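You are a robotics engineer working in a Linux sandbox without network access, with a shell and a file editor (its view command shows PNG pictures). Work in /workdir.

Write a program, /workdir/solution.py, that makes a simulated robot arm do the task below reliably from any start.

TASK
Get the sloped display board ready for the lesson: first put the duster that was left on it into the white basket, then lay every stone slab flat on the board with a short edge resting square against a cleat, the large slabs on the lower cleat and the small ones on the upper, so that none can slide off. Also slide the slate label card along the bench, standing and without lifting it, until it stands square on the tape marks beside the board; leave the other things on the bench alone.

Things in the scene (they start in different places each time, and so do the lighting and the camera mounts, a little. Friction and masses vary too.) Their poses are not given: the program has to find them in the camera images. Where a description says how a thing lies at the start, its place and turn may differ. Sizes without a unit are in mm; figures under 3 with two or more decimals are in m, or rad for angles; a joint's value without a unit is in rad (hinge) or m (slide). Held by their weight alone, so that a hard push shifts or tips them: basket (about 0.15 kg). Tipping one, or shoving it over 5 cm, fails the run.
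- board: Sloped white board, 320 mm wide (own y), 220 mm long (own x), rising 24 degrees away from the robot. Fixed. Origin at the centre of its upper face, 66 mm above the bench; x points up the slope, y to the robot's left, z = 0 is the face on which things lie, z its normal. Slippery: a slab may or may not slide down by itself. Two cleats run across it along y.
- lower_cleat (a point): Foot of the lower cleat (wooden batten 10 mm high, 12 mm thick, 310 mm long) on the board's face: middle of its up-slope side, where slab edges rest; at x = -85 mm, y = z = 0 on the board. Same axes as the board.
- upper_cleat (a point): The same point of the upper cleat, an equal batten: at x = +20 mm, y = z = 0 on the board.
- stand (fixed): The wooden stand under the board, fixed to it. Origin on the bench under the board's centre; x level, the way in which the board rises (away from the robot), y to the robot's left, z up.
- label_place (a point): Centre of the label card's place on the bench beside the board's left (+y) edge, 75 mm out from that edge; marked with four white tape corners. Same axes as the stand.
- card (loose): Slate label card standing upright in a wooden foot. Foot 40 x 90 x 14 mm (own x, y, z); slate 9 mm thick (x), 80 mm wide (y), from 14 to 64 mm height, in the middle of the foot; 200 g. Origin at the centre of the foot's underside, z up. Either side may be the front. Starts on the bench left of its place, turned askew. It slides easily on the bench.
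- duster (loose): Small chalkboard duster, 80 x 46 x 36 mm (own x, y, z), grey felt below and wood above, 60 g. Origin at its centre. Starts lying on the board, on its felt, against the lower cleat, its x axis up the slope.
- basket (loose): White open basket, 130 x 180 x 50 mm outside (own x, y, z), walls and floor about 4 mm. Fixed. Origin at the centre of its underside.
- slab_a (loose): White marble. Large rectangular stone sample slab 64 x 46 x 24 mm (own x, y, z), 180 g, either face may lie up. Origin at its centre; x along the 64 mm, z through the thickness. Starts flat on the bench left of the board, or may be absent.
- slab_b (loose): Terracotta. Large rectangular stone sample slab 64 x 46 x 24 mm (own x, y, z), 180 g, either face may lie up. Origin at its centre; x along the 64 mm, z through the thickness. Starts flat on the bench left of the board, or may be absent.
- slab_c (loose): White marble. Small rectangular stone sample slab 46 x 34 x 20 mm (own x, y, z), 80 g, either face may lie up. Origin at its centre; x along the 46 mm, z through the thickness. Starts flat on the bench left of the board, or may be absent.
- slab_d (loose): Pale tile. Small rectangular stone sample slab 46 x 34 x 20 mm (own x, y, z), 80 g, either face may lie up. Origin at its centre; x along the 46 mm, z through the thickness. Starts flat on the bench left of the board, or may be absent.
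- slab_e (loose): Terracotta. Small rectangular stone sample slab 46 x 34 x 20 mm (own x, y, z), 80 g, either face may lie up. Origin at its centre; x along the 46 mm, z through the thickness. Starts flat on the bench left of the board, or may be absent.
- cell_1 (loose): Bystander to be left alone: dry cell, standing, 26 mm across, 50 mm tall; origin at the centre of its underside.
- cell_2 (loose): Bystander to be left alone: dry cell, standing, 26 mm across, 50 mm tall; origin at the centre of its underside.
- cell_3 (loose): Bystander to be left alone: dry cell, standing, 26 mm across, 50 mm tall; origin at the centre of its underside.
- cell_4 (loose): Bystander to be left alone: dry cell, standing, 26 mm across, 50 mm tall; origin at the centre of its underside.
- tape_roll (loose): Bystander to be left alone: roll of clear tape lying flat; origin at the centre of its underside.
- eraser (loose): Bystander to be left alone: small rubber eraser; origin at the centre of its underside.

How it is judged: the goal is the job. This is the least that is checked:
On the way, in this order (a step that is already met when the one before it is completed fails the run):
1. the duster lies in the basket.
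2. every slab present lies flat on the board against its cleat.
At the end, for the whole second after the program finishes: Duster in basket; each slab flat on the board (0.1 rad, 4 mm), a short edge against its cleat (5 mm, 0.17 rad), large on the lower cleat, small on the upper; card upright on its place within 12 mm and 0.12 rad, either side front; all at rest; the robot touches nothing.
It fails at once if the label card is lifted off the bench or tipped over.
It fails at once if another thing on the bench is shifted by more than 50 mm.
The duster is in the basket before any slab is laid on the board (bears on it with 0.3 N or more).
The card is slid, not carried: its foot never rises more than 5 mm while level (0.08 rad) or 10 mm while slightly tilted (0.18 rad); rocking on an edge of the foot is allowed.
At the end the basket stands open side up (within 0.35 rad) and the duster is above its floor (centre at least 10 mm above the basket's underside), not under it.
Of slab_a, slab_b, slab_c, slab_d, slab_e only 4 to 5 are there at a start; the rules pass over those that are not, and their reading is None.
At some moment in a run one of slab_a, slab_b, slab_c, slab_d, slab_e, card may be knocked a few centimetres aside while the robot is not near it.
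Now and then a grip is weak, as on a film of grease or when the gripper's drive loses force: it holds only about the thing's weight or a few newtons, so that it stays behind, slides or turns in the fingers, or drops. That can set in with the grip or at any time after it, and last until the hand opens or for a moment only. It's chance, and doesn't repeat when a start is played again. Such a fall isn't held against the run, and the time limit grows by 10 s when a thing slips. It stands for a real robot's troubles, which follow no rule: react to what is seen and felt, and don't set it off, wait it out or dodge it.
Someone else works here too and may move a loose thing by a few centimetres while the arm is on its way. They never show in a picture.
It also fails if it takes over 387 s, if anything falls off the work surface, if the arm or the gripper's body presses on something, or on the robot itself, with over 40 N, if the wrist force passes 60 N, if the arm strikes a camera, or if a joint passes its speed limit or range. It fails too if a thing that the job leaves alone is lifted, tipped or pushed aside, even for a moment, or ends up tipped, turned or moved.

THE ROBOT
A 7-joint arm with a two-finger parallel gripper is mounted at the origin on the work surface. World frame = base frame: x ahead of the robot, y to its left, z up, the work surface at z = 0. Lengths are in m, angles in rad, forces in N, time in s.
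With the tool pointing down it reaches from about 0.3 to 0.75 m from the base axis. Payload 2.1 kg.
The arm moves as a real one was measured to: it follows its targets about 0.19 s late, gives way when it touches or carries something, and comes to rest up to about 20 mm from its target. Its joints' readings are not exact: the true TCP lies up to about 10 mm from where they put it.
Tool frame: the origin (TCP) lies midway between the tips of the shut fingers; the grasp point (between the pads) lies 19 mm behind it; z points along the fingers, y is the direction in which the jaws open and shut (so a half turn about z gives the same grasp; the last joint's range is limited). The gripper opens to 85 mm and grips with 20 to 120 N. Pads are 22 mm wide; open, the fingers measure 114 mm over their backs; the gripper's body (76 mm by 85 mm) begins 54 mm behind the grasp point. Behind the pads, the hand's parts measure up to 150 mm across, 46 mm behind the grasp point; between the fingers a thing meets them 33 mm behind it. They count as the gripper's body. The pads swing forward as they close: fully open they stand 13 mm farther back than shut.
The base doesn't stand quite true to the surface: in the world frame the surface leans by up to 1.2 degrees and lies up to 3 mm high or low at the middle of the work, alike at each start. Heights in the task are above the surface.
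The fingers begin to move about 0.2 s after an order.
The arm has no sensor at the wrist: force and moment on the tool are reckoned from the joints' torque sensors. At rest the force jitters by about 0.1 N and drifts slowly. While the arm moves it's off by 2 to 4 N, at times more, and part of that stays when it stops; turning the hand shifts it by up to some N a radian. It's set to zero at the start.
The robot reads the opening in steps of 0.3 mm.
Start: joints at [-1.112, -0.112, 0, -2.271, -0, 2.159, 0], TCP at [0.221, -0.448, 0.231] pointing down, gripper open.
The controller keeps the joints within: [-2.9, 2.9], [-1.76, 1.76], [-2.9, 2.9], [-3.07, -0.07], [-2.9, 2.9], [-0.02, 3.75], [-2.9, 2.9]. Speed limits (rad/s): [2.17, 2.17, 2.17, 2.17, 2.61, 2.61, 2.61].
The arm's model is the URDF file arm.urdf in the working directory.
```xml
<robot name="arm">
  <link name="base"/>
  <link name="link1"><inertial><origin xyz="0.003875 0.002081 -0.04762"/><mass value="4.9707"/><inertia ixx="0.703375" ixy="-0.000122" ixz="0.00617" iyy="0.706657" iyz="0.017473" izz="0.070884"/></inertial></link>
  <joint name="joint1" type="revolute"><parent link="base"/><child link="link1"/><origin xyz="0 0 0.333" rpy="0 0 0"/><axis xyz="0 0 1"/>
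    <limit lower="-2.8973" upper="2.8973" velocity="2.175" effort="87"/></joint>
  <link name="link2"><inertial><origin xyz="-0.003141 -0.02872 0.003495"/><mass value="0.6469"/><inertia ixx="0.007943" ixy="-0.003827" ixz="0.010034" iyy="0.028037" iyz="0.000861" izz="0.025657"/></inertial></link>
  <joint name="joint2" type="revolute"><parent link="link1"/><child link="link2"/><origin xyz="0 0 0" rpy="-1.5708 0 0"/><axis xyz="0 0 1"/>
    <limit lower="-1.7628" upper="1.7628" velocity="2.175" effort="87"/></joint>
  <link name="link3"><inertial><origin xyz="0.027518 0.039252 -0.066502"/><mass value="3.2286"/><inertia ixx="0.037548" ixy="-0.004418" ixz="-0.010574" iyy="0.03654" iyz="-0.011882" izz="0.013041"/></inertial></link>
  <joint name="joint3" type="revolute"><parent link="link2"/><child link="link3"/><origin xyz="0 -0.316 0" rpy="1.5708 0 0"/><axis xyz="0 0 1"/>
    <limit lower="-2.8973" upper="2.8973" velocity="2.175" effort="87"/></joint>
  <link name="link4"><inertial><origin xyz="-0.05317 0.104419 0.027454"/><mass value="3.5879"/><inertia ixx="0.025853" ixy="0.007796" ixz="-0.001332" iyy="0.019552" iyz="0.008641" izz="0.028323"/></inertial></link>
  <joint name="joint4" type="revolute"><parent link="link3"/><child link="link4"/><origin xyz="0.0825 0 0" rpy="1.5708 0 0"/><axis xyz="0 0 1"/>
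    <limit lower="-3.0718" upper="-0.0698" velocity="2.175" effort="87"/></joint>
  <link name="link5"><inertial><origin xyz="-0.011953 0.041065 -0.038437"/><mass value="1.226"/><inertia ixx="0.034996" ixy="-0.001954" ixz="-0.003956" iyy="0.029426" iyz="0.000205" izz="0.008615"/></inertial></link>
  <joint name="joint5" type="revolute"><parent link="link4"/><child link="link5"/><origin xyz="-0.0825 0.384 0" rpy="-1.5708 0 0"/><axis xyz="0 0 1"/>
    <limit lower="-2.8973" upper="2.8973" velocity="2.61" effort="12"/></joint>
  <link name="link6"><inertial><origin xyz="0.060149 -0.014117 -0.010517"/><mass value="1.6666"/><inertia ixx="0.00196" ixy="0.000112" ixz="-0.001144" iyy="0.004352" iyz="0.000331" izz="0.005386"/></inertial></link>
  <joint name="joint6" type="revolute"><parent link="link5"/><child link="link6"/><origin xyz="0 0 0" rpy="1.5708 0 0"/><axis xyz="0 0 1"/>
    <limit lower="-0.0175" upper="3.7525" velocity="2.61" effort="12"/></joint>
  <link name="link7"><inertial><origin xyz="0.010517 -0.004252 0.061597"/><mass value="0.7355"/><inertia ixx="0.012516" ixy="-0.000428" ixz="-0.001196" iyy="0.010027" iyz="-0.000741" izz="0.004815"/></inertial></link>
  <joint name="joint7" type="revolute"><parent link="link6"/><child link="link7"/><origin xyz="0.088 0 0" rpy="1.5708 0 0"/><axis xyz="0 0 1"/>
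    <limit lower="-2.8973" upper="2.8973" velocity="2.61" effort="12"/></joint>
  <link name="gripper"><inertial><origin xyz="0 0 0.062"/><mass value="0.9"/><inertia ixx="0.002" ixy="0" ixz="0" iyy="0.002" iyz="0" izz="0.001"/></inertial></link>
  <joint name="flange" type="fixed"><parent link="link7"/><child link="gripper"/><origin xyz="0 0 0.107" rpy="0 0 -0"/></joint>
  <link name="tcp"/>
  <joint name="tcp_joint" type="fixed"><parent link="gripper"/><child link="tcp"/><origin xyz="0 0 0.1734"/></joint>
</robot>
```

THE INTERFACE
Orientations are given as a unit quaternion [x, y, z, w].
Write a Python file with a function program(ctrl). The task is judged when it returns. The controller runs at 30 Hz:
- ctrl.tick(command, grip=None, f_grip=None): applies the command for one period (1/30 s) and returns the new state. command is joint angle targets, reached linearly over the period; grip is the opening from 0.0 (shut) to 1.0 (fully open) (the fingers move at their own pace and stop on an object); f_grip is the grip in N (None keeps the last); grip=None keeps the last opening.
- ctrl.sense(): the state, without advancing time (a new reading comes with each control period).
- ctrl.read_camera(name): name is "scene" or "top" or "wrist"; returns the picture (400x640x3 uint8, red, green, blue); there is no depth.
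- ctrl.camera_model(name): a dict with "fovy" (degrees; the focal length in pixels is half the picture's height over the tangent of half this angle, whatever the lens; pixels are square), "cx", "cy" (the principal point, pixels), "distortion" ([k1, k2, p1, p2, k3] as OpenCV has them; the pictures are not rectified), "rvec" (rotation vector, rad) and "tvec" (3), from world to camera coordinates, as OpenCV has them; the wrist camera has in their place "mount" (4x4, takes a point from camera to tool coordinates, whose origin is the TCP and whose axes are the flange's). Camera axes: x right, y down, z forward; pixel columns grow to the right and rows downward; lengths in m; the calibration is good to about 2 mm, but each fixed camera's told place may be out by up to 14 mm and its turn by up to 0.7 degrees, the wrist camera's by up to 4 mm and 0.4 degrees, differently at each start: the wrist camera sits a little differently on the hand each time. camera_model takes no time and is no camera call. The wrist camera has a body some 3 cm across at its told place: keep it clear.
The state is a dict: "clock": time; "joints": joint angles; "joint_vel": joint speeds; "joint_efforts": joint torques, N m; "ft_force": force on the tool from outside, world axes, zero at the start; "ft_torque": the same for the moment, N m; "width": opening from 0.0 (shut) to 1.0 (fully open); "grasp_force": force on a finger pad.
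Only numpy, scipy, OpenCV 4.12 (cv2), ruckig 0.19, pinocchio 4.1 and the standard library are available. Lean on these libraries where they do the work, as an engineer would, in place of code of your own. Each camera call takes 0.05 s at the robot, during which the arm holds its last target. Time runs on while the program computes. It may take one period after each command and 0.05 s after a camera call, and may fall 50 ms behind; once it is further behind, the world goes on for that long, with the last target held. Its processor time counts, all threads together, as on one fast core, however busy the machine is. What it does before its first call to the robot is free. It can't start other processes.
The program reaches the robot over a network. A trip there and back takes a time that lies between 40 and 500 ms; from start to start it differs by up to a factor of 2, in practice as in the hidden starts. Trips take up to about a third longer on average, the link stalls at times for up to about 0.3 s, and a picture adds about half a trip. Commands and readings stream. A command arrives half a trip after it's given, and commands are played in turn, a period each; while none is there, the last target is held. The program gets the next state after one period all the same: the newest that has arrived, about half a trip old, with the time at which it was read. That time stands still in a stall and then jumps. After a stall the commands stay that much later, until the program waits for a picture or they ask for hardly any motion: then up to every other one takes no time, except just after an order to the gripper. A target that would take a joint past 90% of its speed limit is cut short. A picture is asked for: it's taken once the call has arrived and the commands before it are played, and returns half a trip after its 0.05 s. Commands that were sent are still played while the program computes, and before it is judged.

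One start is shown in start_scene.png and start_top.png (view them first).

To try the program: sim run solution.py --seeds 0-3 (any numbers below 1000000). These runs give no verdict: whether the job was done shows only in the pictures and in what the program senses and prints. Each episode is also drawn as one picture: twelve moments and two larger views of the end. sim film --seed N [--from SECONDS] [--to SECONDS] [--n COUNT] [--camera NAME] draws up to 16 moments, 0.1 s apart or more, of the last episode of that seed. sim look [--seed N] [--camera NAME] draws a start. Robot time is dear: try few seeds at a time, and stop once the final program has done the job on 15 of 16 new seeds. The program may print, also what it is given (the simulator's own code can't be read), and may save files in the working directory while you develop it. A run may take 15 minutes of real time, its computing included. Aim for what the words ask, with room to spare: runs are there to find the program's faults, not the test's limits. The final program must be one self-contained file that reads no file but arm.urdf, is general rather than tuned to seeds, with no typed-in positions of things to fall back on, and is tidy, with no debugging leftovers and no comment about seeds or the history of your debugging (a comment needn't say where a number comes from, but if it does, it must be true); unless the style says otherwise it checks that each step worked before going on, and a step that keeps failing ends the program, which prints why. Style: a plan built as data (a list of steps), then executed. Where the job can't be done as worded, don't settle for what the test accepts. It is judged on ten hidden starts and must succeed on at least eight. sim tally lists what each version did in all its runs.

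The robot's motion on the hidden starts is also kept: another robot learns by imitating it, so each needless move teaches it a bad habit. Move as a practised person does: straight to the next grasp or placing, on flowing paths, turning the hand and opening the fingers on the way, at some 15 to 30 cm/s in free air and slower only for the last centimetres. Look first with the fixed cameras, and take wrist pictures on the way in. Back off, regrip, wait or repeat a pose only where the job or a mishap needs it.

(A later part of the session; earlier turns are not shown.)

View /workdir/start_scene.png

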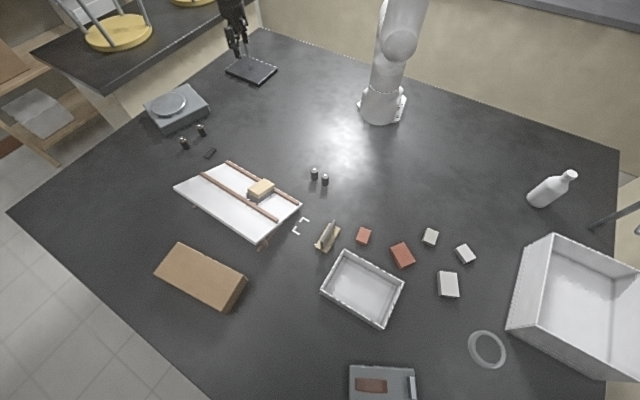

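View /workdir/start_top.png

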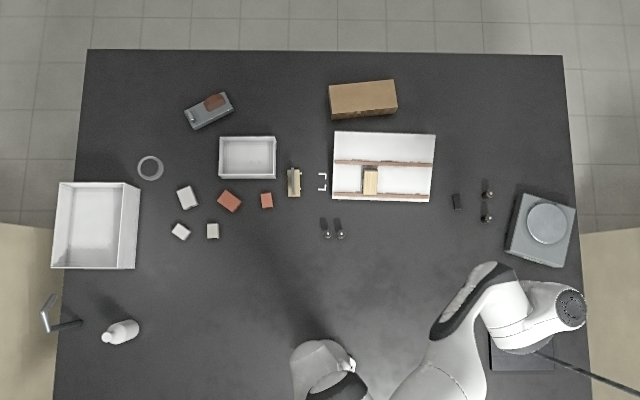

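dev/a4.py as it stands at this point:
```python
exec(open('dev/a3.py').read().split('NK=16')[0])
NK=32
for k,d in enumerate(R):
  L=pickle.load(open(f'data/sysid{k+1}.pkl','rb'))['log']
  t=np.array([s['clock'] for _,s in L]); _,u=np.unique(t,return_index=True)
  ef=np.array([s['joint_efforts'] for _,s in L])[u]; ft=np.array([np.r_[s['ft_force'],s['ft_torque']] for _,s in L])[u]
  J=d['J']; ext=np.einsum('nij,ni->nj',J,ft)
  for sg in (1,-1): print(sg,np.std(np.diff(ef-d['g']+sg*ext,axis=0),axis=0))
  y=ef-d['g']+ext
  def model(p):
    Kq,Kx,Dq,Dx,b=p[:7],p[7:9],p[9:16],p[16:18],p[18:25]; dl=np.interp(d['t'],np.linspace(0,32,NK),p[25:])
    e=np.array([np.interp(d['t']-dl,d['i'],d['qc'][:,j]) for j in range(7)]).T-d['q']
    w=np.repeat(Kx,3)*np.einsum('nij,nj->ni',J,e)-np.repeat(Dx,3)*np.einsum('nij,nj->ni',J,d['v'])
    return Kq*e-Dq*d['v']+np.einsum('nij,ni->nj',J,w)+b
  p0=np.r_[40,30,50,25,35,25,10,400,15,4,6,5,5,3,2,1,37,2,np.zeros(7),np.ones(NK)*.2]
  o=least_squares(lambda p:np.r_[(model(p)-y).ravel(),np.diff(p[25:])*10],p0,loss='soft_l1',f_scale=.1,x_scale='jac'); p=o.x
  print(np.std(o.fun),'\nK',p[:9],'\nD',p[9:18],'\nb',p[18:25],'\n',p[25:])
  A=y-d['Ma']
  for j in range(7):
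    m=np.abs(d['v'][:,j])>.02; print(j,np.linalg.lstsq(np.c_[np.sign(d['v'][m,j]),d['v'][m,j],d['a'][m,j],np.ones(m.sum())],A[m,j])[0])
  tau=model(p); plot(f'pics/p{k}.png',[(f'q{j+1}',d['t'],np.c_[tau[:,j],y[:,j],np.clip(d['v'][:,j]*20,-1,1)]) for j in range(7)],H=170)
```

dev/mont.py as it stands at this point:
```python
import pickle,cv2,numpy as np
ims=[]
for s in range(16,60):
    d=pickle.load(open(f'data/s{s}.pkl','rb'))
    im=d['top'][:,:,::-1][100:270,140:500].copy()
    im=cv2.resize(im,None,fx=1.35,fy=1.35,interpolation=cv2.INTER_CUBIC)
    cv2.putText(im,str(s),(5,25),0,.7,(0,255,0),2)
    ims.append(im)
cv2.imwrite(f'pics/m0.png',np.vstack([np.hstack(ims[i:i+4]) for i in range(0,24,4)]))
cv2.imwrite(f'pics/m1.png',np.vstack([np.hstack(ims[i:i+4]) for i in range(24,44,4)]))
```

```bash
cd /workdir; mkdir -p src; cat > src/1_head.py <<'E'
"""Get the sloped display board ready: duster into the basket, slabs against the cleats,
label card slid onto its tape marks.

The top camera finds the things, the wrist camera measures each one on the way in, and
the job is a list of steps (see make_plan) that is executed and then checked.
Poses are 4x4 matrices in the frame given by the arm's joint readings.
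"""
from collections import deque, namedtuple
from dataclasses import dataclass
from itertools import product

import cv2
import numpy as np
import pinocchio as pin
import ruckig
from scipy.spatial import cKDTree
from scipy.spatial.transform import Rotation

cv2.setNumThreads(1)

DT = 1 / 30
MAX_OPENING = 0.085
SLOPE = np.radians(24)
CLEAT_X = {"large": -0.085, "small": 0.020}
SIZE = {
    "large": np.array([0.064, 0.046, 0.024]),
    "small": np.array([0.046, 0.034, 0.020]),
    "duster": np.array([0.080, 0.046, 0.036]),
    "basket": np.array([0.130, 0.180, 0.050]),
    "card": np.array([0.040, 0.090, 0.014]),
    "slate": np.array([0.009, 0.080, 0.050]),
    "board": np.array([0.220, 0.320, 0.010]),
    "cleat": np.array([0.012, 0.310, 0.010]),
}
CELL_RADIUS, CELL_HEIGHT = 0.013, 0.050
ROLL_RADIUS, ROLL_HEIGHT = 0.040, 0.020


class StepFailed(Exception):
    """A step did not work; it may be tried again."""


class Impossible(Exception):
    """A step cannot be done within the rules of the job."""


# ---------------------------------------------------------------- geometry

def frame(x=0.0, y=0.0, z=0.0, yaw=0.0, pitch=0.0, roll=0.0):
    T = np.eye(4)
    T[:3, :3] = pin.rpy.rpyToMatrix(float(roll), float(pitch), float(yaw))
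    T[:3, 3] = x, y, z
    return T


def apply(T, points):
    return np.asarray(points) @ T[:3, :3].T + T[:3, 3]


def inv(T):
    return np.linalg.inv(T)


def yaw_of(T):
    return np.arctan2(T[1, 0], T[0, 0])


def wrap(angle, period=np.pi):
    return (angle + period / 2) % period - period / 2


def gap(A, B):
    """Level distance between two poses."""
    return np.linalg.norm(A[:2, 3] - B[:2, 3])


def span(half, step):
    n = int(round(half / step))
    return np.arange(-n, n + 1) * step


def grid(*axes):
    return np.stack(np.meshgrid(*axes, indexing="ij"), -1).reshape(-1, len(axes))


def rectangle(size, z=0.0, grow=0.0, step=0.005):
    """Points along the sides of a rectangle, and their outward normals."""
    points, normals = [], []
    for axis, sign in product((0, 1), (-1, 1)):
        length = size[1 - axis] + 2 * grow
        along = np.linspace(-length / 2, length / 2, max(3, int(length / step) + 1))
        side = np.full((len(along), 3), float(z))
        side[:, axis], side[:, 1 - axis] = sign * (size[axis] / 2 + grow), along
        points.append(side)
        normals.append(np.tile(sign * np.eye(3)[axis], (len(along), 1)))
    return np.vstack(points), np.vstack(normals)


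def circle(radius, z=0.0, count=16):
    a = np.linspace(0, 2 * np.pi, count, endpoint=False)
    return np.c_[radius * np.cos(a), radius * np.sin(a), np.full(count, z)]


def box_distance(x, y, half_x, half_y):
    """Signed distance of points to a rectangle about the origin."""
    dx, dy = np.abs(x) - half_x, np.abs(y) - half_y
    return np.hypot(np.maximum(dx, 0), np.maximum(dy, 0)) + np.minimum(np.maximum(dx, dy), 0)


FACE = frame(z=0.066, pitch=-SLOPE)                 # the board's face, in the stand's frame
PLACE = frame(y=SIZE["board"][1] / 2 + 0.075)       # the card's place, in the stand's frame


E
cat > src/2_vision.py <<'E'
# ---------------------------------------------------------------- vision

# Pairs of points across an outline: `feature` is higher inside than at the lower of the two outside.
Probes = namedtuple("Probes", "feature inside outside_top outside_foot")


def box_probes(feature, T, size, margin, step):
    points, normals = rectangle(size, size[2] / 2, -margin, step)
    outside = points + 2 * margin * normals
    return Probes(feature, apply(T, points), apply(T, outside), apply(T, outside - [0, 0, size[2]]))


class Shape:
    """A thing made of boxes (pose, size): points along its edges, and probes to search for it."""

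    def __init__(self, boxes, probes, step):
        self.boxes, self.probes = boxes, probes
        points, tangents, faces = [], [], []
        for (T, size), axis, s1, s2 in product(boxes, range(3), (-1, 1), (-1, 1)):
            count = int(size[axis] / step)
            if count < 2:
                continue
            along, first, second = np.roll(np.eye(3), -axis, 0)
            offsets = ((np.arange(count) + 0.5) / count - 0.5)[:, None] * along
            points.append(apply(T, (offsets + (s1 * first + s2 * second) / 2) * size))
            tangents += [T[:3, :3] @ along] * count
            faces += [[T[:3, :3] @ first * s1, T[:3, :3] @ second * s2]] * count
        self.points, self.tangents, self.faces = np.vstack(points), np.array(tangents), np.array(faces)

    def at(self, pose):
        return [(pose @ T, size) for T, size in self.boxes]


def block_shape(size, feature, margin, step):
    """A single box with its origin at the centre of its underside."""
    box = frame(z=size[2] / 2), size
    return Shape([box], [box_probes(feature, *box, margin, 2 * step)], step)


def board_shape():
    plate = FACE @ frame(z=-SIZE["board"][2] / 2), SIZE["board"]
    cleats = [(FACE @ frame(x - SIZE["cleat"][0] / 2, z=SIZE["cleat"][2] / 2), SIZE["cleat"])
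              for x in CLEAT_X.values()]
    probes = [box_probes("pale", *plate, 0.007, 0.035)]
    probes += [box_probes("warm", *cleat, 0.006, 0.06) for cleat in cleats]
    return Shape([plate] + cleats, probes, 0.012)


def card_shape():
    foot = frame(z=SIZE["card"][2] / 2), SIZE["card"]
    slate = frame(z=SIZE["card"][2] + SIZE["slate"][2] / 2), SIZE["slate"]
    return Shape([foot, slate], [box_probes("wood", *foot, 0.004, 0.01)], 0.004)


SHAPES = {
    ("large", "pale"): block_shape(SIZE["large"], "pale", 0.004, 0.004),
    ("large", "red"): block_shape(SIZE["large"], "red", 0.004, 0.004),
    ("small", "pale"): block_shape(SIZE["small"], "pale", 0.004, 0.003),
    ("small", "red"): block_shape(SIZE["small"], "red", 0.004, 0.003),
    ("duster", "wood"): block_shape(SIZE["duster"], "warm", 0.004, 0.005),
    ("basket", "pale"): block_shape(SIZE["basket"], "pale", 0.005, 0.01),
    ("card", "wood"): card_shape(),
    ("board", "pale"): board_shape(),
}
CONTRAST = {"pale": 0.2, "warm": 0.15, "wood": 0.15, "red": 0.2}

# How far a fit may move a pose: x, y, z, then turns about x, y, z.
LYING = np.array([0.02, 0.02, 1e-5, 1e-5, 1e-5, 0.3])
LYING_HEIGHT_FREE = np.array([0.02, 0.02, 0.008, 1e-5, 1e-5, 0.3])
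NEARLY_LEVEL = np.array([0.02, 0.02, 0.015, 0.012, 0.012, 0.3])
FREE = np.array([0.02, 0.02, 0.01, 0.2, 0.2, 0.3])


class View:
    """One undistorted picture with its camera's pose. `hidden` lists convex sets of points
    (parts of the robot) behind which nothing is seen."""

    def __init__(self, image, lens, camera_pose, hidden):
        self.K, maps = lens
        self.rgb = cv2.remap(image, *maps, cv2.INTER_LINEAR)
        self.move_camera(camera_pose)
        red, green, blue = cv2.split(cv2.GaussianBlur(self.rgb.astype(np.float32), (0, 0), 0.7))
        grey = (red + green + blue) / 3 + 10
        blind = np.zeros(grey.shape, np.uint8)
        for points in hidden:
            cv2.fillConvexPoly(blind, cv2.convexHull(self.project(points).astype(np.int32)), 1)
        unknown = np.where(blind, np.float32(np.nan), np.float32(0))
        warm, reddish = (red - blue) / grey + unknown, (red - green) / grey + unknown
        self.features = {"warm": warm, "red": reddish,
                         "wood": warm - 3 * np.maximum(reddish - 0.28, 0),
                         "pale": np.log(grey) - 3 * np.maximum(warm - 0.12, 0)}
        self.features["gradient"] = cv2.merge([
            cv2.Sobel(channel, cv2.CV_32F, dx, 1 - dx, scale=1 / 8)
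            for channel in (grey, 0.7 * (red - blue)) for dx in (1, 0)])

    def move_camera(self, camera_pose):
        self.camera_pose, self.eye = camera_pose, camera_pose[:3, 3]
        self.P = self.K @ inv(camera_pose)[:3]

    def project(self, points):
        h = np.asarray(points) @ self.P[:, :3].T + self.P[:, 3]
        return h[..., :2] / np.maximum(h[..., 2:], 0.02)

    def pixel_size(self, pose):
        return (self.P[2] @ pose[:, 3]) / self.K[0, 0]

    def sample(self, feature, pixels):
        """Values of a feature at pixels; NaN where the picture shows nothing of the scene."""
        image = self.features[feature]
        flat = np.clip(pixels, -9, 9999).astype(np.float32).reshape(-1, 2)
        padded = np.resize(flat, (len(flat) // 256 + 1, 256, 2))
        values = cv2.remap(image, padded, None, cv2.INTER_LINEAR, borderValue=(np.nan,) * 4)
        return values.reshape(-1, *image.shape[2:])[:len(flat)].reshape(pixels.shape[:-1] + image.shape[2:])

    def values(self, feature, points):
        return self.sample(feature, self.project(points))

    def share_in_sight(self, shape, pose):
        return np.isfinite(self.values("pale", apply(pose, shape.probes[0].inside))).mean()

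    def spread(self, feature, base, places, points):
        """Values at `points` (any shape, in the frame `base`) shifted to each of the places (x, y)."""
        P = (self.P @ base).astype(np.float32)
        shift = places.astype(np.float32) @ P[:, :2].T + P[:, 3]
        h = shift[:, None] + points.reshape(-1, 3).astype(np.float32) @ P[:, :3].T
        return self.sample(feature, h[..., :2] / h[..., 2:]).reshape(len(places), *points.shape[:-1])

    def search(self, shape, base, places, yaws):
        """For each place on the plane `base`, the best outline score (up to 1) and its yaw."""
        turns = Rotation.from_euler("z", np.reshape(yaws, (-1, 1))).as_matrix()
        votes = []
        for feature, *probes in shape.probes:
            inside, top, foot = (self.spread(feature, base, places, np.einsum("mij,pj->mpi", turns, p))
                                 for p in probes)
            votes.append(np.tanh((inside - np.minimum(top, foot)) / CONTRAST[feature]))
        votes = np.concatenate(votes, -1)
        seen = np.maximum(np.isfinite(votes).sum(-1), 0.7 * votes.shape[-1])
        scores = np.nansum(votes, -1) / seen
        return scores.max(1), np.asarray(yaws)[scores.argmax(1)]

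    def best(self, shape, base, places, yaws):
        if not len(places):
            return base, 0.0
        scores, turns = self.search(shape, base, places, yaws)
        i = scores.argmax()
        return base @ frame(*places[i], yaw=turns[i]), scores[i]

    def visible_edges(self, shape, pose, others):
        """Pixels and unit normals of the shape's edge points in sight, and how they move with the pose."""
        local, eye = shape.points, apply(inv(pose), self.eye)
        rays = eye - local
        keep = np.einsum("nfi,ni->nf", shape.faces, rays).max(1) > 0.04 * np.linalg.norm(eye)
        for T, size in shape.boxes + [(inv(pose) @ T, size) for T, size in others]:
            start, ray = apply(inv(T), local), rays @ T[:3, :3] + 1e-12
            half = size / 2 - 3e-4
            a, b = (-half - start) / ray, (half - start) / ray
            keep &= np.maximum(np.minimum(a, b).max(1), 0) >= np.maximum(a, b).min(1)
        P = self.P @ pose
        h = local @ P[:, :3].T + P[:, 3]
        pixels = h[:, :2] / h[:, 2:]
        keep &= np.isfinite(self.sample("pale", pixels))
        local, h, pixels = local[keep], h[keep], pixels[keep]
        shift = (P[:2, :3] - pixels[:, :, None] * P[2, :3]) / h[:, 2, None, None]
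        along = np.einsum("nij,nj->ni", shift, shape.tangents[keep])
        normals = along[:, ::-1] * [1, -1] / np.linalg.norm(along, axis=1, keepdims=True)
        return pixels, normals, np.concatenate([shift, np.cross(local[:, None], shift)], 2)

    def edge_strength(self, pixels, normals):
        g = np.nan_to_num(self.sample("gradient", pixels))
        nx, ny = normals[..., 0].astype(np.float32), normals[..., 1].astype(np.float32)
        return np.hypot(g[..., 0] * nx + g[..., 1] * ny, g[..., 2] * nx + g[..., 3] * ny)

    def fit(self, shape, guess, freedom, reach=0.005, turn=0.1, others=()):
        """Pose at which the shape's edges lie on the picture's, and the share of them that do."""
        pixels, normals, motion = self.visible_edges(shape, guess, others)
        if len(pixels) < 12:
            return guess, 0.0
        step = max(min(1.3 * self.pixel_size(guess), 0.002), reach / 6)
        radius = np.linalg.norm(shape.points[:, :2], axis=1).max()
        moves = grid(span(reach, step), span(reach, step), span(turn, max(1.5 * step / radius, turn / 3)))
        few = slice(None, None, len(pixels) // 120 + 1)
        moved = pixels[few] + (moves @ motion[few][:, :, [0, 1, 5]].reshape(-1, 3).T).reshape(len(moves), -1, 2)
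        strength = self.edge_strength(moved, normals[few])
        x, y, yaw = moves[(strength / (strength + 8)).mean(1).argmax()]
        pose, total, share = guess @ frame(x, y, yaw=yaw), np.zeros(6), 0.0
        for width in (4.0, 3.0, 2.0, 2.0):
            pixels, normals, motion = self.visible_edges(shape, pose, others)
            if len(pixels) < 12:
                return guess, 0.0
            offsets, rows = span(width, 0.5), np.arange(len(pixels))
            profile = self.edge_strength(pixels[:, None] + offsets[:, None] * normals[:, None], normals[:, None])
            before, middle, after = profile[:, :-2], profile[:, 1:-1], profile[:, 2:]
            peaks = np.where((middle >= before) & (middle >= after), middle, 0)
            i = (peaks * np.exp(-(offsets[1:-1] / width) ** 2)).argmax(1)
            a, b, c, peak = before[rows, i], middle[rows, i], after[rows, i], peaks[rows, i]
            error = offsets[i + 1] + 0.5 * np.clip((c - a) / np.maximum(2 * (2 * b - a - c), 1e-6), -1, 1)
            J, delta = np.einsum("ni,nij->nj", normals, motion), np.zeros(6)
            for _ in range(4):
                weight = peak ** 2 / (peak ** 2 + 36) / (1 + ((error - J @ delta) / (0.3 * width)) ** 2)
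                delta = np.linalg.solve((J.T * weight) @ J + np.diag(freedom ** -2),
                                        (J.T * weight) @ error - total / freedom ** 2)
            pose, total = pose @ pin.exp6(delta).homogeneous, total + delta
            share = np.mean((peak > 2.5) & (np.abs(error - J @ delta) < 1.2))
        return pose, share


def make_lens(model, height=400, width=640):
    f = height / 2 / np.tan(np.radians(model["fovy"]) / 2)
    K = np.array([[f, 0, model["cx"]], [0, f, model["cy"]], [0, 0, 1]])
    return K, cv2.initUndistortRectifyMap(K, np.asarray(model["distortion"], float), None, K,
                                          (width, height), cv2.CV_16SC2)


def strongest(places, scores, threshold, spacing):
    """Indices of the best-scoring places that are at least `spacing` apart."""
    chosen = []
    for i in np.argsort(-scores)[:np.sum(scores > threshold)]:
        if all(np.linalg.norm(places[i] - places[j]) > spacing for j in chosen):
            chosen.append(i)
    return chosen


@dataclass(eq=False)
class Thing:
    kind: str
    colour: str
    pose: np.ndarray        # origin at the centre of the underside

    @property
    def shape(self):
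        return SHAPES[self.kind, self.colour]

    @property
    def size(self):
        return SIZE[self.kind]

    @property
    def boxes(self):
        return self.shape.at(self.pose)

    def distance(self, points):
        """Level distance of points from the thing's footprint."""
        p = apply(inv(self.pose), points)
        return box_distance(p[..., 0], p[..., 1], *self.size[:2] / 2)


HALF_TURN = np.radians(np.arange(-90, 90, 10))


def standing_out(view, feature, base, places, height, inner, outer):
    """The places around which `feature` is high within `inner`, compared with the level at `outer`."""
    centre = view.spread(feature, base, places, np.array([[0, 0, height]]))[:, 0]
    floor = np.fmin.reduce(view.spread(feature, base, places, circle(outer, height, 4)), 1)
    keep = centre - floor > CONTRAST[feature]
    if not keep.any():
        return places[keep]
    core = np.fmin.reduce(view.spread(feature, base, places[keep], circle(inner, height, 6)), 1)
    return places[keep][core - floor[keep] > CONTRAST[feature]]


def find_slabs(view, base, places, freedom, others=()):
    """The slabs that lie flat on the plane `base` with their centres near the given places."""
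    found = []
    for colour in ("pale", "red"):
        likely = standing_out(view, colour, base, places, 0.022, 0.011, 0.05)
        for kind in ("large", "small") if len(likely) else ():
            shape = SHAPES[kind, colour]
            scores, yaws = view.search(shape, base, likely, HALF_TURN)
            found += [(scores[i] + 0.08 * (kind == "large"), Thing(kind, colour, base @ frame(*likely[i], yaw=yaws[i])))
                      for i in strongest(likely, scores, 0.62, 0.03)]
    slabs = []
    for _, slab in sorted(found, key=lambda item: -item[0]):
        core = apply(slab.pose, rectangle(slab.size, grow=-0.008)[0])
        face = apply(slab.pose, grid(span(0.008, 0.004), span(0.008, 0.004), [slab.size[2]]))
        redness = np.nan_to_num(view.values("red", face), nan=0.3).mean()
        if (redness > 0.33 if slab.colour == "red" else redness < 0.12) \
                and all(other.distance(core).min() > 0 for other in slabs):
            slab.pose, share = view.fit(slab.shape, slab.pose, freedom, others=others)
            if share > 0.4:
                slabs.append(slab)
    return slabs


def find_cells(view, base, places):
    """Poses of the dry cells: each shows a bright terminal in a dark lid."""
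    def lid(radius, count):
        return view.spread("pale", base, places, circle(radius, CELL_HEIGHT, count))

    places = places[lid(0, 1)[:, 0] - lid(0.0085, 2).max(1) > 0.1]
    if not len(places):
        return []
    scores = np.nan_to_num(lid(0.0015, 4).mean(1) - lid(0.0085, 12).max(1))
    return [base @ frame(*places[i]) for i in strongest(places, scores, 0.15, 0.02)]


def find_roll(view, base, places):
    """Pose of the roll of tape, a faintly bright ring, or None."""
    ring, hole, around = (view.spread("pale", base, places, circle(ROLL_RADIUS + d, ROLL_HEIGHT / 2))
                          for d in (-0.005, -0.021, 0.01))
    scores = np.nansum(np.tanh((ring - np.maximum(hole, around)) / 0.15), 1) / ring.shape[1]
    near_best = scores > 0.93 * scores.max()
    return base @ frame(*places[near_best].mean(0)) if scores.max() > 0.45 else None


E
cat > dev/t1.py <<'E'
import pickle,sys,time
exec(open('src/1_head.py').read()+open('src/2_vision.py').read())
def draw(im,view,shape,pose,f,col,off=(0,0)):
    px,_,_=view.visible_edges(shape,pose,())
    for p in px: cv2.circle(im,tuple((((p+.5-off)*f-.5)*8).astype(int)),6,col,-1,cv2.LINE_AA,3)
ims=[]
for s in range(60):
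    d=pickle.load(open(f'data/s{s}.pkl','rb')); m=d['top_m']
    T=np.eye(4); T[:3,:3]=cv2.Rodrigues(m['rvec'])[0]; T[:3,3]=m['tvec']
    L=make_lens(m); t0=time.time()
    v=View(d['top'],L,inv(T),[]); I=np.eye(4); t=[time.time()]
    def reach(step):
        g=grid(np.arange(.2,.8,step),np.arange(-.7,.7,step)); r=np.linalg.norm(g,axis=1); return g[(r>.28)&(r<.8)]
    g=reach(.008); lv=v.spread('pale',I,g,np.array([[.05,0,.088]]))[:,0]
    B=Thing('board','pale',I); B.pose,sb=v.best(B.shape,I,g[(lv>np.nanmedian(lv)+.3)&(np.abs(g[:,1])<.4)],span(.35,.07)); B.pose,qb=v.fit(B.shape,B.pose,LYING,.006,.05); t.append(time.time())
    g=g[B.distance(np.c_[g,g[:,0]*0])>.04]; g=g[apply(inv(B.pose),np.c_[g,g[:,0]*0])[:,1]>0]
    K=Thing('basket','pale',I); K.pose,sk=v.best(K.shape,I,standing_out(v,'pale',I,g,.03,.04,.12),span(1.5,.1)); K.pose,qk=v.fit(K.shape,K.pose,LYING,.006,.06); t.append(time.time())
    U=Thing('duster','wood',I); U.pose,su=v.best(U.shape,B.pose@FACE,grid(span(.012,.004)-.04,span(.14,.004)),span(.3,.1)); U.pose,qu=v.fit(U.shape,U.pose,LYING,others=B.boxes);t.append(time.time())
    g=reach(.004); p=np.c_[g,g[:,0]*0]; g=g[(B.distance(p)>0)&(K.distance(p)>0.01)&(apply(inv(B.pose),p)[:,1]>0)]
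    S=find_slabs(v,I,g,LYING);t.append(time.time())
    C=Thing('card','wood',I); c=g[np.fmax.reduce(v.spread('wood',I,g,circle(.014,.014,6)),1)>.2]; c=c[B.distance(np.c_[c,c[:,0]*0])>.02]
    C.pose,sc=v.best(C.shape,I,c,HALF_TURN); C.pose,qc=v.fit(C.shape,C.pose,LYING);t.append(time.time())
    R=find_roll(v,I,g);t.append(time.time())
    g=grid(span(.24,.0015),span(.2,.0015)+.03); p=apply(B.pose@PLACE,np.c_[g,g[:,0]*0]); g=g[(B.distance(p)>0)&(K.distance(p)>0.005)&(C.distance(p)>.005)]
    cells=find_cells(v,B.pose@PLACE,g);t.append(time.time())
    print(s,np.round([sb,qb,sk,qk,su,qu,sc,qc],2),len(S),len(cells),R is not None,np.round(np.diff([t0]+t)*1e3),np.round([*B.pose[:2,3],yaw_of(B.pose)],2))
    f=2; off=(130,90); im=cv2.resize(v.rgb[90:280,130:450,::-1],None,fx=f,fy=f,interpolation=cv2.INTER_CUBIC)
    for x in [B,K,U,C]+S: draw(im,v,x.shape,x.pose,f,{'large':(255,0,0),'small':(0,0,255)}.get(x.kind,(0,255,0)),off)
    for pts in [apply(c,circle(.013,.05)) for c in cells]+([apply(R,circle(ROLL_RADIUS,ROLL_HEIGHT,30))] if R is not None else [])+[apply(B.pose@PLACE,rectangle(SIZE['card'])[0])]:
        for p in v.project(pts): cv2.circle(im,tuple(((p+.5-off)*f).astype(int)),1,(0,255,255),-1)
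    cv2.putText(im,str(s),(5,25),0,.7,(0,255,0),2); ims.append(im)
    pickle.dump(dict(B=B.pose,K=K.pose,C=C.pose,cells=cells,R=R,S=[(x.kind,x.colour,x.pose) for x in S]),open(f'data/w{s}.pkl','wb'))
print(v.eye)
for k in range(4): cv2.imwrite(f'pics/m{k}.png',np.vstack([np.hstack(ims[i:i+3]) for i in range(k*15,k*15+15,3)]))
E
OMP_NUM_THREADS=1 python3 dev/t1.py
```

View /workdir/pics/m2.png

```text
0 [0.83 0.89 0.98 0.93 0.63 0.8  0.56 0.35] 5 2 False [ 25.  88. 106.  10. 284.  56.  29.  16.] [ 0.63 -0.29 -0.16]
1 [0.84 0.95 0.99 0.9  0.73 0.89 0.52 0.52] 6 2 False [  5.  71. 106.   9. 429.  60.  27.  15.] [ 0.62 -0.21  0.13]
2 [0.85 0.91 0.99 0.94 0.67 0.86 0.52 0.82] 7 2 False [  5.  67.  81.  10. 234.  40.  32.  14.] [ 0.47 -0.3  -0.13]
3 [0.73 0.94 1.   0.91 0.59 0.86 0.57 0.33] 5 3 True [  4.  78.  81.   9. 280.  56.  28.  15.] [ 0.59 -0.22  0.03]
4 [0.83 0.89 1.   0.91 0.69 0.92 0.52 0.82] 6 5 True [  4.  71.  94.   9. 262.  61.  22.  14.] [ 0.53 -0.09 -0.14]
5 [0.86 0.92 1.   0.88 0.69 0.9  0.54 0.32] 7 7 False [  4.  74.  73.   9. 315.  51.  23.  14.] [ 0.5  -0.13 -0.08]
6 [0.73 0.91 0.99 0.91 0.58 0.77 0.54 0.37] 5 2 False [  4.  75.  57.   9. 157.  23.  25.  15.] [ 0.49 -0.14 -0.03]
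7 [0.8  0.95 0.99 0.9  0.64 0.79 0.48 0.47] 6 3 True [  4.  75.  60.   8. 223.  55.  25.  14.] [ 0.65 -0.15 -0.08]
8 [0.83 0.9  0.98 0.73 0.58 0.91 0.51 0.37] 6 3 True [  5.  76.  64.   9. 211.  56.  28.  15.] [ 0.51 -0.21  0.08]
9 [0.82 0.92 0.98 0.94 0.57 0.83 0.5  0.44] 7 3 False [  4.  71.  74.   9. 285.  54.  25.  15.] [ 0.51 -0.15  0.08]
10 [0.71 0.92 1.   0.82 0.71 0.86 0.51 0.36] 4 3 False [  4.  73.  43.   9. 162.  38.  26.  15.] [ 0.56 -0.17 -0.11]
11 [0.87 0.87 1.   0.91 0.69 0.87 0.53 0.82] 6 2 False [  4.  63. 104.   9. 286.  61.  31.  16.] [ 0.47 -0.31 -0.14]
12 [0.8  0.92 1.   1.   0.72 0.85 0.51 0.3 ] 7 4 False [  4.  72.  79.   9. 333.  34.  26.  15.] [ 0.53 -0.17 -0.11]
13 [0.82 0.96 0.98 1.   0.69 0.9  0.53 0.27] 6 3 True [  4.  69.  53.   9. 202.  46.  30.  14.] [ 0.53 -0.26 -0.08]
14 [0.8  0.96 1.   0.93 0.73 0.81 0.55 0.55] 7 3 False [  4.  72.  88.   9. 315.  53.  28.  15.] [ 0.57 -0.21  0.11]
15 [0.81 0.98 0.97 0.89 0.63 0.83 0.49 0.38] 6 1 False [  4.  68.  61.   9. 251.  43.  22.  14.] [ 0.67 -0.12 -0.14]
16 [0.87 0.95 1.   0.88 0.76 0.78 0.53 0.43] 7 4 False [  4.  70.  87.   9. 343.  58.  25.  14.] [ 0.5  -0.18 -0.05]
17 [0.68 0.89 0.98 0.81 0.55 0.78 0.56 0.4 ] 5 2 False [  4.  65.  80.   9. 212.  59.  32.  14.] [ 0.49 -0.32 -0.04]
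18 [0.76 0.84 0.96 0.88 0.54 0.84 0.51 0.32] 9 1 False [  5.  77.  76.   9. 360.  41.  21.  15.] [ 0.65 -0.08 -0.13]
19 [0.82 0.93 0.99 0.92 0.66 0.77 0.55 0.33] 5 2 False [  4.  70.  70.   9. 238.  51.  27.  15.] [ 0.59 -0.26 -0.13]
20 [0.81 0.96 0.99 0.92 0.63 0.83 0.51 0.42] 5 5 True [  5.  77.  78.   9. 253.  56.  28.  15.] [ 0.46 -0.22  0.01]
21 [0.77 0.91 0.97 0.86 0.62 0.99 0.51 0.31] 6 2 False [  4.  73.  80.   9. 210.  48.  29.  16.] [ 0.48 -0.23 -0.13]
22 [0.77 0.96 1.   0.91 0.61 0.83 0.49 0.31] 5 2 False [  4.  75.  88.   9. 327.  51.  30.  15.] [ 0.61 -0.27  0.04]
23 [0.74 0.94 1.   0.88 0.61 0.85 0.51 0.39] 6 2 False [  4.  73.  83.   9. 276.  57.  26.  14.] [ 0.57 -0.18 -0.13]
24 [0.84 0.96 1.   0.92 0.62 0.74 0.46 0.6 ] 5 5 True [  4.  76.  57.   9. 200.  43.  23.  16.] [ 0.53 -0.1   0.  ]
25 [0.71 0.87 1.   0.86 0.68 0.91 0.49 0.4 ] 6 3 True [  4.  73.  72.   9. 279.  54.  29.  15.] [ 0.52 -0.24 -0.03]
26 [0.8  0.93 0.96 0.79 0.71 0.88 0.44 0.53] 5 3 False [  4.  69.  67.   9. 192.  47.  28.  16.] [ 0.56 -0.22  0.05]
27 [0.74 0.84 1.   0.89 0.6  0.72 0.51 0.25] 5 2 False [  4.  74.  78.   9. 247.  52.  24.  14.] [ 0.68 -0.14 -0.05]
28 [0.87 0.86 0.99 0.97 0.57 0.89 0.5  0.37] 6 4 False [  4.  71.  77.   9. 258.  55.  25.  14.] [ 0.5  -0.17 -0.13]
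29 [0.86 0.91 0.99 0.89 0.73 0.8  0.51 0.23] 4 3 False [  4.  73.  63.   9. 243.  56.  28.  15.] [ 0.61 -0.22 -0.06]
30 [0.81 0.93 0.98 0.73 0.7  0.84 0.5  0.38] 5 3 True [  4.  69.  75.   9. 264.  58.  26.  16.] [ 0.51 -0.2   0.03]
31 [0.79 0.96 1.   0.94 0.75 0.88 0.52 0.36] 5 2 False [  4.  74.  79.   9. 279.  56.  29.  15.] [ 0.62 -0.25 -0.02]
32 [0.84 0.96 1.   0.88 0.52 0.92 0.53 0.31] 6 2 False [  4.  75.  80.   9. 253.  57.  27.  15.] [ 0.53 -0.18 -0.06]
33 [0.85 0.94 1.   0.84 0.73 0.86 0.54 0.34] 5 5 True [  4.  73.  73.   9. 252.  59.  25.  14.] [ 0.52 -0.12 -0.08]
34 [0.75 0.91 0.95 0.88 0.61 0.71 0.5  0.32] 4 2 True [  4.  75.  83.   9. 233.  54.  31.  15.] [ 0.53 -0.27  0.05]
35 [0.81 0.89 0.98 1.   0.64 0.85 0.52 0.28] 5 2 False [  4.  71.  40.   9. 145.  29.  26.  15.] [ 0.57 -0.18  0.14]
36 [0.8  0.94 0.98 0.9  0.69 0.85 0.51 0.37] 7 2 True [  5.  66.  90.  10. 239.  51.  30.  15.] [ 0.48 -0.28 -0.03]
37 [0.83 0.93 0.98 0.92 0.55 0.86 0.55 0.36] 7 5 True [  4.  82.  86.   9. 319.  53.  22.  16.] [ 0.5  -0.11  0.06]
38 [0.75 0.85 1.   0.95 0.65 0.89 0.51 0.3 ] 6 3 False [  4.  71.  78.   9. 278.  50.  27.  14.] [ 0.56 -0.21  0.04]
39 [0.8  0.96 0.97 0.9  0.59 0.85 0.49 0.34] 6 3 False [  4.  69.  86.   9. 252.  53.  25.  14.] [ 0.65 -0.16 -0.06]
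40 [0.81 0.91 0.98 0.85 0.63 0.84 0.5  0.23] 6 2 False [  4.  76.  60.   9. 237.  54.  22.  15.] [ 0.62 -0.1  -0.13]
41 [0.77 0.96 0.98 0.93 0.68 0.82 0.52 0.53] 4 4 True [  4.  71.  74.  10. 223.  56.  28.  15.] [ 0.52 -0.21  0.09]
42 [0.84 0.87 0.89 1.   0.68 0.81 0.47 0.26] 7 1 False [  4.  68.  50.   9. 216.  32.  27.  14.] [ 0.64 -0.23  0.05]
43 [0.73 0.95 0.99 0.93 0.71 0.84 0.51 0.86] 5 1 False [  4.  68.  63.   9. 196.  37.  26.  14.] [ 0.63 -0.17  0.1 ]
44 [0.83 0.93 1.   0.85 0.69 0.9  0.51 0.37] 5 3 True [  5.  70.  64.   9. 250.  52.  25.  15.] [ 0.59 -0.14  0.14]
45 [0.77 0.9  0.97 0.99 0.62 0.75 0.49 0.46] 6 2 False [  4.  75.  67.   9. 323.  40.  26.  15.] [ 0.59 -0.21  0.09]
46 [0.73 0.88 1.   0.92 0.74 0.91 0.48 0.51] 4 2 False [  4.  69. 105.   9. 261.  45.  28.  14.] [ 0.6  -0.25  0.03]
47 [0.84 0.92 0.95 0.99 0.67 0.83 0.54 0.38] 7 1 False [  4.  75.  84.   9. 286.  52.  27.  14.] [ 0.62 -0.23 -0.13]
48 [0.8  0.92 1.   0.89 0.52 0.77 0.45 0.28] 5 3 True [  4.  70.  56.   9. 190.  35.  22.  14.] [ 0.53 -0.12  0.05]
49 [0.81 0.91 0.99 0.91 0.65 0.74 0.52 0.39] 4 2 False [  4.  68.  82.   9. 252.  52.  29.  15.] [ 0.52 -0.25  0.02]
50 [0.86 0.86 1.   0.84 0.7  0.95 0.47 0.56] 6 7 True [  4.  71.  68.   9. 230.  53.  24.  15.] [ 0.49 -0.12  0.14]
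51 [0.78 0.88 0.92 0.89 0.61 0.89 0.49 0.38] 5 2 False [  4.  65. 103.   9. 359.  52.  31.  14.] [ 0.49 -0.29 -0.1 ]
52 [0.88 0.9  1.   0.89 0.61 0.82 0.47 0.87] 6 0 False [  4.  72.  62.   9. 217.  40.  22.  14.] [ 0.62 -0.12 -0.15]
53 [0.88 0.91 0.99 0.89 0.65 0.88 0.51 0.39] 5 4 False [  5.  72.  85.   9. 311.  57.  29.  14.] [ 0.61 -0.23  0.14]
54 [0.7  0.94 0.99 0.92 0.57 0.8  0.43 0.78] 5 4 False [  4.  71.  64.   9. 237.  49.  30.  14.] [ 0.62 -0.27  0.03]
55 [0.8  0.92 1.   0.87 0.7  0.92 0.52 0.38] 8 2 False [  4.  62.  94.   9. 329.  56.  30.  15.] [ 0.46 -0.3  -0.09]
56 [0.84 0.94 0.98 0.98 0.71 0.83 0.53 0.29] 6 4 False [  4.  70.  81.   9. 269.  47.  29.  15.] [ 0.63 -0.25  0.06]
57 [0.8  0.91 0.99 0.98 0.69 0.85 0.49 0.54] 6 3 False [  4.  70.  90.   9. 295.  55.  31.  16.] [ 0.59 -0.27 -0.05]
58 [0.85 0.93 0.99 0.88 0.67 0.84 0.5  0.31] 7 3 False [  4.  69.  70.  10. 233.  49.  29.  16.] [ 0.46 -0.27 -0.08]
59 [0.72 0.89 0.97 0.95 0.71 0.82 0.51 0.39] 6 4 True [  5.  74.  83.   9. 215.  35.  29.  16.] [ 0.61 -0.25 -0.04]
[0.30797452 0.00561654 1.3442249 ]
```

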